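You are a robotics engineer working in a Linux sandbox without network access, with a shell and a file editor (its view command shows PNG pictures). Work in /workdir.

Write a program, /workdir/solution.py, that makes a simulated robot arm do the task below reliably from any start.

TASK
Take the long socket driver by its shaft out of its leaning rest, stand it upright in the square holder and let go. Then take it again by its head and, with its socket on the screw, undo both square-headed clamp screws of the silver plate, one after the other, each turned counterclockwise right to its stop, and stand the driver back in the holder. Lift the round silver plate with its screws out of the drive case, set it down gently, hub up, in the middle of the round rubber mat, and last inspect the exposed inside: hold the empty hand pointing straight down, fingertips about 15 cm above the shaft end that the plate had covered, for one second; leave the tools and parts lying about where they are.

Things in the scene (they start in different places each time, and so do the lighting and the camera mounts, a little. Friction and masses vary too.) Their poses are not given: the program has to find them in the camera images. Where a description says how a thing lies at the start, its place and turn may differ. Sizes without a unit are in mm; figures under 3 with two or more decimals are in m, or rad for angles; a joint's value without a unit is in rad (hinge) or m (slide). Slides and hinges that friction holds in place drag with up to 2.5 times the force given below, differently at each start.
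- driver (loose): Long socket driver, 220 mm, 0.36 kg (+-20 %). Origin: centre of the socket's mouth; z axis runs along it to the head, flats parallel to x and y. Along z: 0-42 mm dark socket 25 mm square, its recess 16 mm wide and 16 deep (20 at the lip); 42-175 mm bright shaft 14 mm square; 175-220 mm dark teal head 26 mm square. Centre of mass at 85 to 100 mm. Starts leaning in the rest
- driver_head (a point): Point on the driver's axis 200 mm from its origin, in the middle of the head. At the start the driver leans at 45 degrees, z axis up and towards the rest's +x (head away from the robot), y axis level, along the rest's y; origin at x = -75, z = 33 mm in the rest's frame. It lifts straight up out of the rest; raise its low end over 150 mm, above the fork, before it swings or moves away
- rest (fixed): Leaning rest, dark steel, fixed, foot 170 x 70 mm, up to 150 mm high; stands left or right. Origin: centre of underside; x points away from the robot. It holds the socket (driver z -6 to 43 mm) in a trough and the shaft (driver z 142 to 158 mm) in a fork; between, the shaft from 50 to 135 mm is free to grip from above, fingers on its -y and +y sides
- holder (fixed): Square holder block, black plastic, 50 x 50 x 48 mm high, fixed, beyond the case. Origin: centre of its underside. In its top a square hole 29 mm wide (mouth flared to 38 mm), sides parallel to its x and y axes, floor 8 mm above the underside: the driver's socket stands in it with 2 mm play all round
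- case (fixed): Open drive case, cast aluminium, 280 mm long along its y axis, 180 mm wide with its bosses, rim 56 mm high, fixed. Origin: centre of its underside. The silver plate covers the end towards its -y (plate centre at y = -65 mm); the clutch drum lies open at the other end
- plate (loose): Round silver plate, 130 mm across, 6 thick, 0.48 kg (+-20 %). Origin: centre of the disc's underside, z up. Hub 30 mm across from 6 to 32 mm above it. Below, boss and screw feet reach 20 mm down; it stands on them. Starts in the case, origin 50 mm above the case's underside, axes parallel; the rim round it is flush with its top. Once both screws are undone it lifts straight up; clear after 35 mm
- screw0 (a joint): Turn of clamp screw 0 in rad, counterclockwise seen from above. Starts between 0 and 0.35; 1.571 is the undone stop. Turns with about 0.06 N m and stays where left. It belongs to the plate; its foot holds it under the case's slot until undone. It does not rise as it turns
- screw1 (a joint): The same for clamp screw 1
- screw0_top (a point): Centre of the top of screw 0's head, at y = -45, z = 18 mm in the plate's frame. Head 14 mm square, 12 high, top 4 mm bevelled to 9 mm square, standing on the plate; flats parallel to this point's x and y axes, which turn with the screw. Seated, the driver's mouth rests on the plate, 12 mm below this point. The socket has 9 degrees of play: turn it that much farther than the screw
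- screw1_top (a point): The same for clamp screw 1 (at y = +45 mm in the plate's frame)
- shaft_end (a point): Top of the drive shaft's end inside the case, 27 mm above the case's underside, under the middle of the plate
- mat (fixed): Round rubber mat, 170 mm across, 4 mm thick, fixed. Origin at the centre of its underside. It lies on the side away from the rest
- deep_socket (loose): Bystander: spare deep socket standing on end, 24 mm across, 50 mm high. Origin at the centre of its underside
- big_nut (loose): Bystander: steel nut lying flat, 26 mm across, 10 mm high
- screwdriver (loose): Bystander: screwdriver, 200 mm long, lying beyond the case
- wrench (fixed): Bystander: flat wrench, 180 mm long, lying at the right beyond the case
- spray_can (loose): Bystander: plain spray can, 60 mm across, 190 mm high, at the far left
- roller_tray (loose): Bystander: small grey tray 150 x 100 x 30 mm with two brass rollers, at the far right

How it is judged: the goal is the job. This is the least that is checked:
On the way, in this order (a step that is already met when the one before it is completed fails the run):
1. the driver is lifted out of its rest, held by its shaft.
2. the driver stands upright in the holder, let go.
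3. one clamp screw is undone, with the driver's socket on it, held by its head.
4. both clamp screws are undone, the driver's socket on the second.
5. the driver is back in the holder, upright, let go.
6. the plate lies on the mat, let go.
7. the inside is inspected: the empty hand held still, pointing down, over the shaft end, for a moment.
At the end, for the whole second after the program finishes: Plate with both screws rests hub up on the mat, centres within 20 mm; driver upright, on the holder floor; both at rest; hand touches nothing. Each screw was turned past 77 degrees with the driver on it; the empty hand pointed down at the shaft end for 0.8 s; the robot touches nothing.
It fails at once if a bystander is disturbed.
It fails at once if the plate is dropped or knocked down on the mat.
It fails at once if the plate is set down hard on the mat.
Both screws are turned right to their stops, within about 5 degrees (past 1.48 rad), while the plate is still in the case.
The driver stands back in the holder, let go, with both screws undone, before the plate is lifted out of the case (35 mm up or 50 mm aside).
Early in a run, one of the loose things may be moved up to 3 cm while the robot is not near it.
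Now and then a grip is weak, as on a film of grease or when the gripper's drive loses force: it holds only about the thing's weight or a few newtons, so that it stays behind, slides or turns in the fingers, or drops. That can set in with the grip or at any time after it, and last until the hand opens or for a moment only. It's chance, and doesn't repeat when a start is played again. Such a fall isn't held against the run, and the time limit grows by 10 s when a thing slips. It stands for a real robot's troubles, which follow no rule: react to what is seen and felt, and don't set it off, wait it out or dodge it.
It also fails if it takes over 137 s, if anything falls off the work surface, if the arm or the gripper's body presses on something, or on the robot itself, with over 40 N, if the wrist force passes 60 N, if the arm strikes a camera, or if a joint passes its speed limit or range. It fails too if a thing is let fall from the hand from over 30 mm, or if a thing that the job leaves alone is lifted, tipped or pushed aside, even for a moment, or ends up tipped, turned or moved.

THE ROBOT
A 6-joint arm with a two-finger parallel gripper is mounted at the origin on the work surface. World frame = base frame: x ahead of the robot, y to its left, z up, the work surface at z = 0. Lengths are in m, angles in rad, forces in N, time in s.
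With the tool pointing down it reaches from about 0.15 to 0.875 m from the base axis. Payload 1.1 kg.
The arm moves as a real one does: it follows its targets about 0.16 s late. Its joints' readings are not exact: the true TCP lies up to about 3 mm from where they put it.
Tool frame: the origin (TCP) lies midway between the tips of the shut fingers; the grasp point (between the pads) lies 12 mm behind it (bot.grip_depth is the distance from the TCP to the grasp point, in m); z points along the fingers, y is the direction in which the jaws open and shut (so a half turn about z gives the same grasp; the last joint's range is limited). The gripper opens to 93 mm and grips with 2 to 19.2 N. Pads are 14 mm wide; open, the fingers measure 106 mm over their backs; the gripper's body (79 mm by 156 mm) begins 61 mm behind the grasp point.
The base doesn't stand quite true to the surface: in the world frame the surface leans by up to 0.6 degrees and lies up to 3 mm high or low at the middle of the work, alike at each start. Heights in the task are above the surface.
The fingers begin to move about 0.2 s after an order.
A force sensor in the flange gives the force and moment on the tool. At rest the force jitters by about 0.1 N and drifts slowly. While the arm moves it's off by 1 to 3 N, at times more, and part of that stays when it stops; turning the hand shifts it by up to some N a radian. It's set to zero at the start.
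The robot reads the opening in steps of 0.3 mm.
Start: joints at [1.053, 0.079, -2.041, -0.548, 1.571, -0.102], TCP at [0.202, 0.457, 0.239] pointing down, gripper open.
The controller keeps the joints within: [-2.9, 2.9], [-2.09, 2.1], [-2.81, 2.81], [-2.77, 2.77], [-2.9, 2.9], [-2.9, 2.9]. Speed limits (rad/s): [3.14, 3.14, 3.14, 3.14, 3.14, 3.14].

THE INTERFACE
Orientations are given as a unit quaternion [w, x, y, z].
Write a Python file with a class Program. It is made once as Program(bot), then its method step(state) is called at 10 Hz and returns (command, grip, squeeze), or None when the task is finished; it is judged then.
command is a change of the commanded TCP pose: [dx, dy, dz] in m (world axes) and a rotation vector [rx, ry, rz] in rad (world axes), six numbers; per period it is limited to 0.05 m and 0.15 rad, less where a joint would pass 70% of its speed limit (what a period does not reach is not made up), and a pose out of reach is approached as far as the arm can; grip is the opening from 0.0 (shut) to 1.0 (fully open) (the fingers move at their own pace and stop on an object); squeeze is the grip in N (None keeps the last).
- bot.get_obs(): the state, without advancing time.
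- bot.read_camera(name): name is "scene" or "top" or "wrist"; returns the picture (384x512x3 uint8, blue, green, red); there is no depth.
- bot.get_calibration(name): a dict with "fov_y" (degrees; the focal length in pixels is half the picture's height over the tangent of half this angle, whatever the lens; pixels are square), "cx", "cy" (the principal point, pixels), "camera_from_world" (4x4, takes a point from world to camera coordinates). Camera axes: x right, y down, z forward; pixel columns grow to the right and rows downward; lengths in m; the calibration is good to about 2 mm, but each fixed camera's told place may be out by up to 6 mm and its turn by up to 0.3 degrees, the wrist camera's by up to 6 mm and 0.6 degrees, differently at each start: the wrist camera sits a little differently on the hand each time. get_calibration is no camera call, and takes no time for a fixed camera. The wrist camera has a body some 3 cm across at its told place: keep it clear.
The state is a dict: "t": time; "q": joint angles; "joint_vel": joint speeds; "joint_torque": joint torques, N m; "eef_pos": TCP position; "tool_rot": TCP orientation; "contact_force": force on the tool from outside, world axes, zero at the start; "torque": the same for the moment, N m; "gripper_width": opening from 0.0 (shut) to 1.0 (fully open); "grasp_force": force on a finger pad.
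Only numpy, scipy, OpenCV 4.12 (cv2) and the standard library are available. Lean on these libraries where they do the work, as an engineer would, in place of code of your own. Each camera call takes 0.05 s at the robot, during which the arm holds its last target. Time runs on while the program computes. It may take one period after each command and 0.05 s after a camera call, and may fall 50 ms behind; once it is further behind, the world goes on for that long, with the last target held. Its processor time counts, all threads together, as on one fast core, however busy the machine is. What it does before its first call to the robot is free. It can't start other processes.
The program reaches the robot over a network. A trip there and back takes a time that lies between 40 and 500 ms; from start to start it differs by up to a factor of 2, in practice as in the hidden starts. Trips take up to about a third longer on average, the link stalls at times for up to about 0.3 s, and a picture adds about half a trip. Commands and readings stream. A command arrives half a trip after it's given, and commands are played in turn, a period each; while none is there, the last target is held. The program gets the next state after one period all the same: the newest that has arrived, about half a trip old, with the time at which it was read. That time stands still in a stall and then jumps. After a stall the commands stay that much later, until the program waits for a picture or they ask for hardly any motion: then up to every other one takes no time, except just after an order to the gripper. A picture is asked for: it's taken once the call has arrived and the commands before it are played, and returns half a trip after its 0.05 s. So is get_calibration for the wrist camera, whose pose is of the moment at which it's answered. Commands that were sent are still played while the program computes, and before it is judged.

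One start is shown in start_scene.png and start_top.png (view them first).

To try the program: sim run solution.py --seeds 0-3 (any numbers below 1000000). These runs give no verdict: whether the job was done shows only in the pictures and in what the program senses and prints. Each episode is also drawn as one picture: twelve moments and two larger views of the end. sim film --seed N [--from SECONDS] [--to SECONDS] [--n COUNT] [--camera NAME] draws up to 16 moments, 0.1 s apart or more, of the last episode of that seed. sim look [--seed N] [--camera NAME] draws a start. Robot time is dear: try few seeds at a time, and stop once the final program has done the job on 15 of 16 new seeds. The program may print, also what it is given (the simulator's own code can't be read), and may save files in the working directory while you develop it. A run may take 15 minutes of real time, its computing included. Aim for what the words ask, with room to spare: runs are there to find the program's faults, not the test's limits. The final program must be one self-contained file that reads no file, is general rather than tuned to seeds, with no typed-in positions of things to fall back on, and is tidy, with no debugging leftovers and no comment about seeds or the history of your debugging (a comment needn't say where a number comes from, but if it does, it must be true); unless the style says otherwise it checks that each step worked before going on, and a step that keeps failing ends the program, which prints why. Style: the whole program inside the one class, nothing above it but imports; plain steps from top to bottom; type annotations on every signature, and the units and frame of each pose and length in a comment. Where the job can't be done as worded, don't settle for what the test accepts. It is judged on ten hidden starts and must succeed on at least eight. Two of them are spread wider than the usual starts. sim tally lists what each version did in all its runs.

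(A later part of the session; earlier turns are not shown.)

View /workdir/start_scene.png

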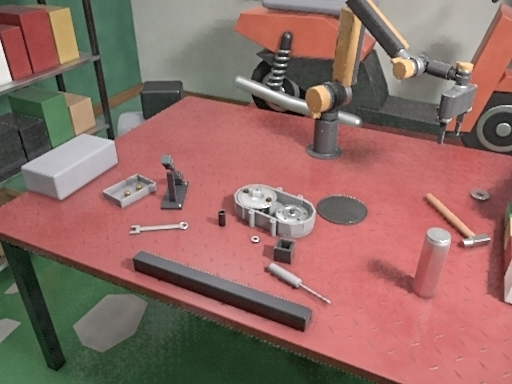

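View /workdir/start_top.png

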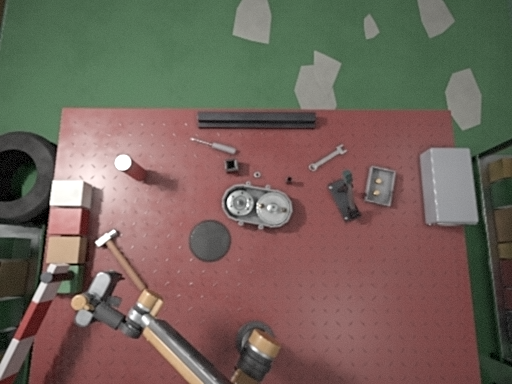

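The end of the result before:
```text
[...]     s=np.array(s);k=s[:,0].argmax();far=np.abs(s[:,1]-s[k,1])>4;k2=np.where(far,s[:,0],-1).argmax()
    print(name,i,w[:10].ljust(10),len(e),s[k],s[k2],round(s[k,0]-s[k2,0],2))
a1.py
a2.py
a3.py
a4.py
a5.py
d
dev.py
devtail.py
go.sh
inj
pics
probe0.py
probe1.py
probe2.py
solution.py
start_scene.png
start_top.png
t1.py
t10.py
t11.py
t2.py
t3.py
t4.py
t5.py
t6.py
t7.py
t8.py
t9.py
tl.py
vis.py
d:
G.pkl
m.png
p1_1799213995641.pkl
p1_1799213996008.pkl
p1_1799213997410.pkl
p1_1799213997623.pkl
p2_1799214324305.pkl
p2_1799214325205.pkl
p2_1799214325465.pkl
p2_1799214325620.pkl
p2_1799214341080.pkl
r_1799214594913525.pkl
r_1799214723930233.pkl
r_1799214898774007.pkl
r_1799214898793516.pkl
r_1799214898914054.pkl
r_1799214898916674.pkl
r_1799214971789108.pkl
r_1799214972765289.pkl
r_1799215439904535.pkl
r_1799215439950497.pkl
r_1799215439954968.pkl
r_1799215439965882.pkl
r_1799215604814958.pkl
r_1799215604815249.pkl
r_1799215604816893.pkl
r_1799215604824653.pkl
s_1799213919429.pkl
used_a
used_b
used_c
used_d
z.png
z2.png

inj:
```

```bash
cd /workdir && sed -n 224,256p solution.py; python3 tl.py e 815249; python3 tl.py v 815249 7 8 9 10 11 12
```

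View /workdir/start_scene.png

View /workdir/start_top.png

```text
    def take_shaft(self) -> Steps:
        """Grip the shaft from above, slanting towards the socket, and lift the low end above the fork."""
        turns = [self.pose["driver"] @ self.frame(rz=quarter * np.pi / 2) for quarter in range(4)]
        driver = self.pose["driver"] = min(turns, key=lambda pose: pose[2, 0])  # y level, x downwards
        lying = np.clip(self.lean("driver") / (np.pi / 4) - 1, 0, 1)  # 0 in the rest, 1 flat on the surface
        slant = 0.82 + 0.15 * lying  # rad between hand and driver; a small one keeps the wrist clear of the case
        grasp = driver @ self.frame(z=0.105, ry=-slant) @ self.frame(rx=np.pi)
        grasp = grasp @ self.frame(z=self.bot.grip_depth - 0.004 * lying)
        if abs(self.wrist_turn(grasp)) > 2.8:
            raise RuntimeError("the driver lies at a heading that the last joint cannot reach")
        self.gap = 0.045
        x, y = grasp[:2, 3]  # m, world
        if abs(self.wrist_turn(grasp) - self.wrist_turn(self.target)) > 2.0:
            yield from self.move(self.hand(x, y, 0.26, np.arctan2(y, x) - self.wrist_turn(grasp) / 2))
        yield from self.move(self.shifted(grasp, z=0.04 + 0.08 * lying), 0.25, 1.0)
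        yield from self.move(self.shifted(grasp, z=0.02), 0.12)
        yield from self.move(grasp, 0.05)
        yield from self.close("driver", "shaft")
        yield from self.move(self.shifted(self.target, z=0.025), 0.06)
        low_end = min(self.carried()[2, 3], (self.carried() @ self.frame(z=0.22))[2, 3])  # m, world z
        yield from self.move(self.shifted(self.target, z=0.18 - low_end), 0.2)
        if abs(self.wrist_turn(self.target)) > 1.2:
            halfway = self.frame(*self.target[:3, 3], rz=self.wrist_turn(self.target) / 2)
            halfway[:3, :3] = halfway[:3, :3] @ self.target[:3, :3]
            yield from self.move(halfway, turn=1.0)

    def take_head(self) -> Steps:
        """Grip the standing driver's head and lift its mouth above the plate's hub."""
        yield from self.grip_head()
        yield from self.move(self.shifted(self.target, z=0.105 - self.carried()[2, 3]), 0.12)

    def grip_head(self) -> Steps:
        driver = self.pose["driver"]
1.1 attempt calibrating the wrist camera
1.1   calibrate
1.1     rise 0.26
8.2     fit v3 0.92 case [502.4, -12.3, -2.5, 0.3, 0.1, -12.4]
8.2     fit v3 0.91 holder [674.8, 31.2, -3.0, 0.3, 0.1, 8.9]
8.2 attempt standing the driver in the holder
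8.2   stand_driver
8.2     find_driver
8.2       rise 0.24
10.8       fit v4 0.92 driver [453.9, -286.1, 32.6, 13.3, 43.5, -30.2]
10.8     take_shaft
12.9       close driver shaft
15.8     put_in_holder
18.1       fit v5 1.0 holder [677.1, 34.5, -3.0, 0.3, 0.1, 8.8]
20.1       insert 0.03
23.4       release
24.3     find_driver
26.6       fit v6 0.86 driver [676.6, 35.3, 6.4, 0.6, 0.3, 7.7]
26.6 undo_screws
26.6   attempt undoing screw 1 1
26.6     undo 1
26.6       find_driver
26.6       take_head
26.6         grip_head
27.7           close driver head
30.7           INJECT
31.1       align plate 0.02
32.4         !! Setback('the head slipped out of the fingers')
32.4     undo 1
32.4       find_driver
34.1         fit v8 0.63 driver [684.0, 28.2, 6.3, 0.4, 0.5, 2.8]
34.1         seek_driver
34.1           rise 0.3
```

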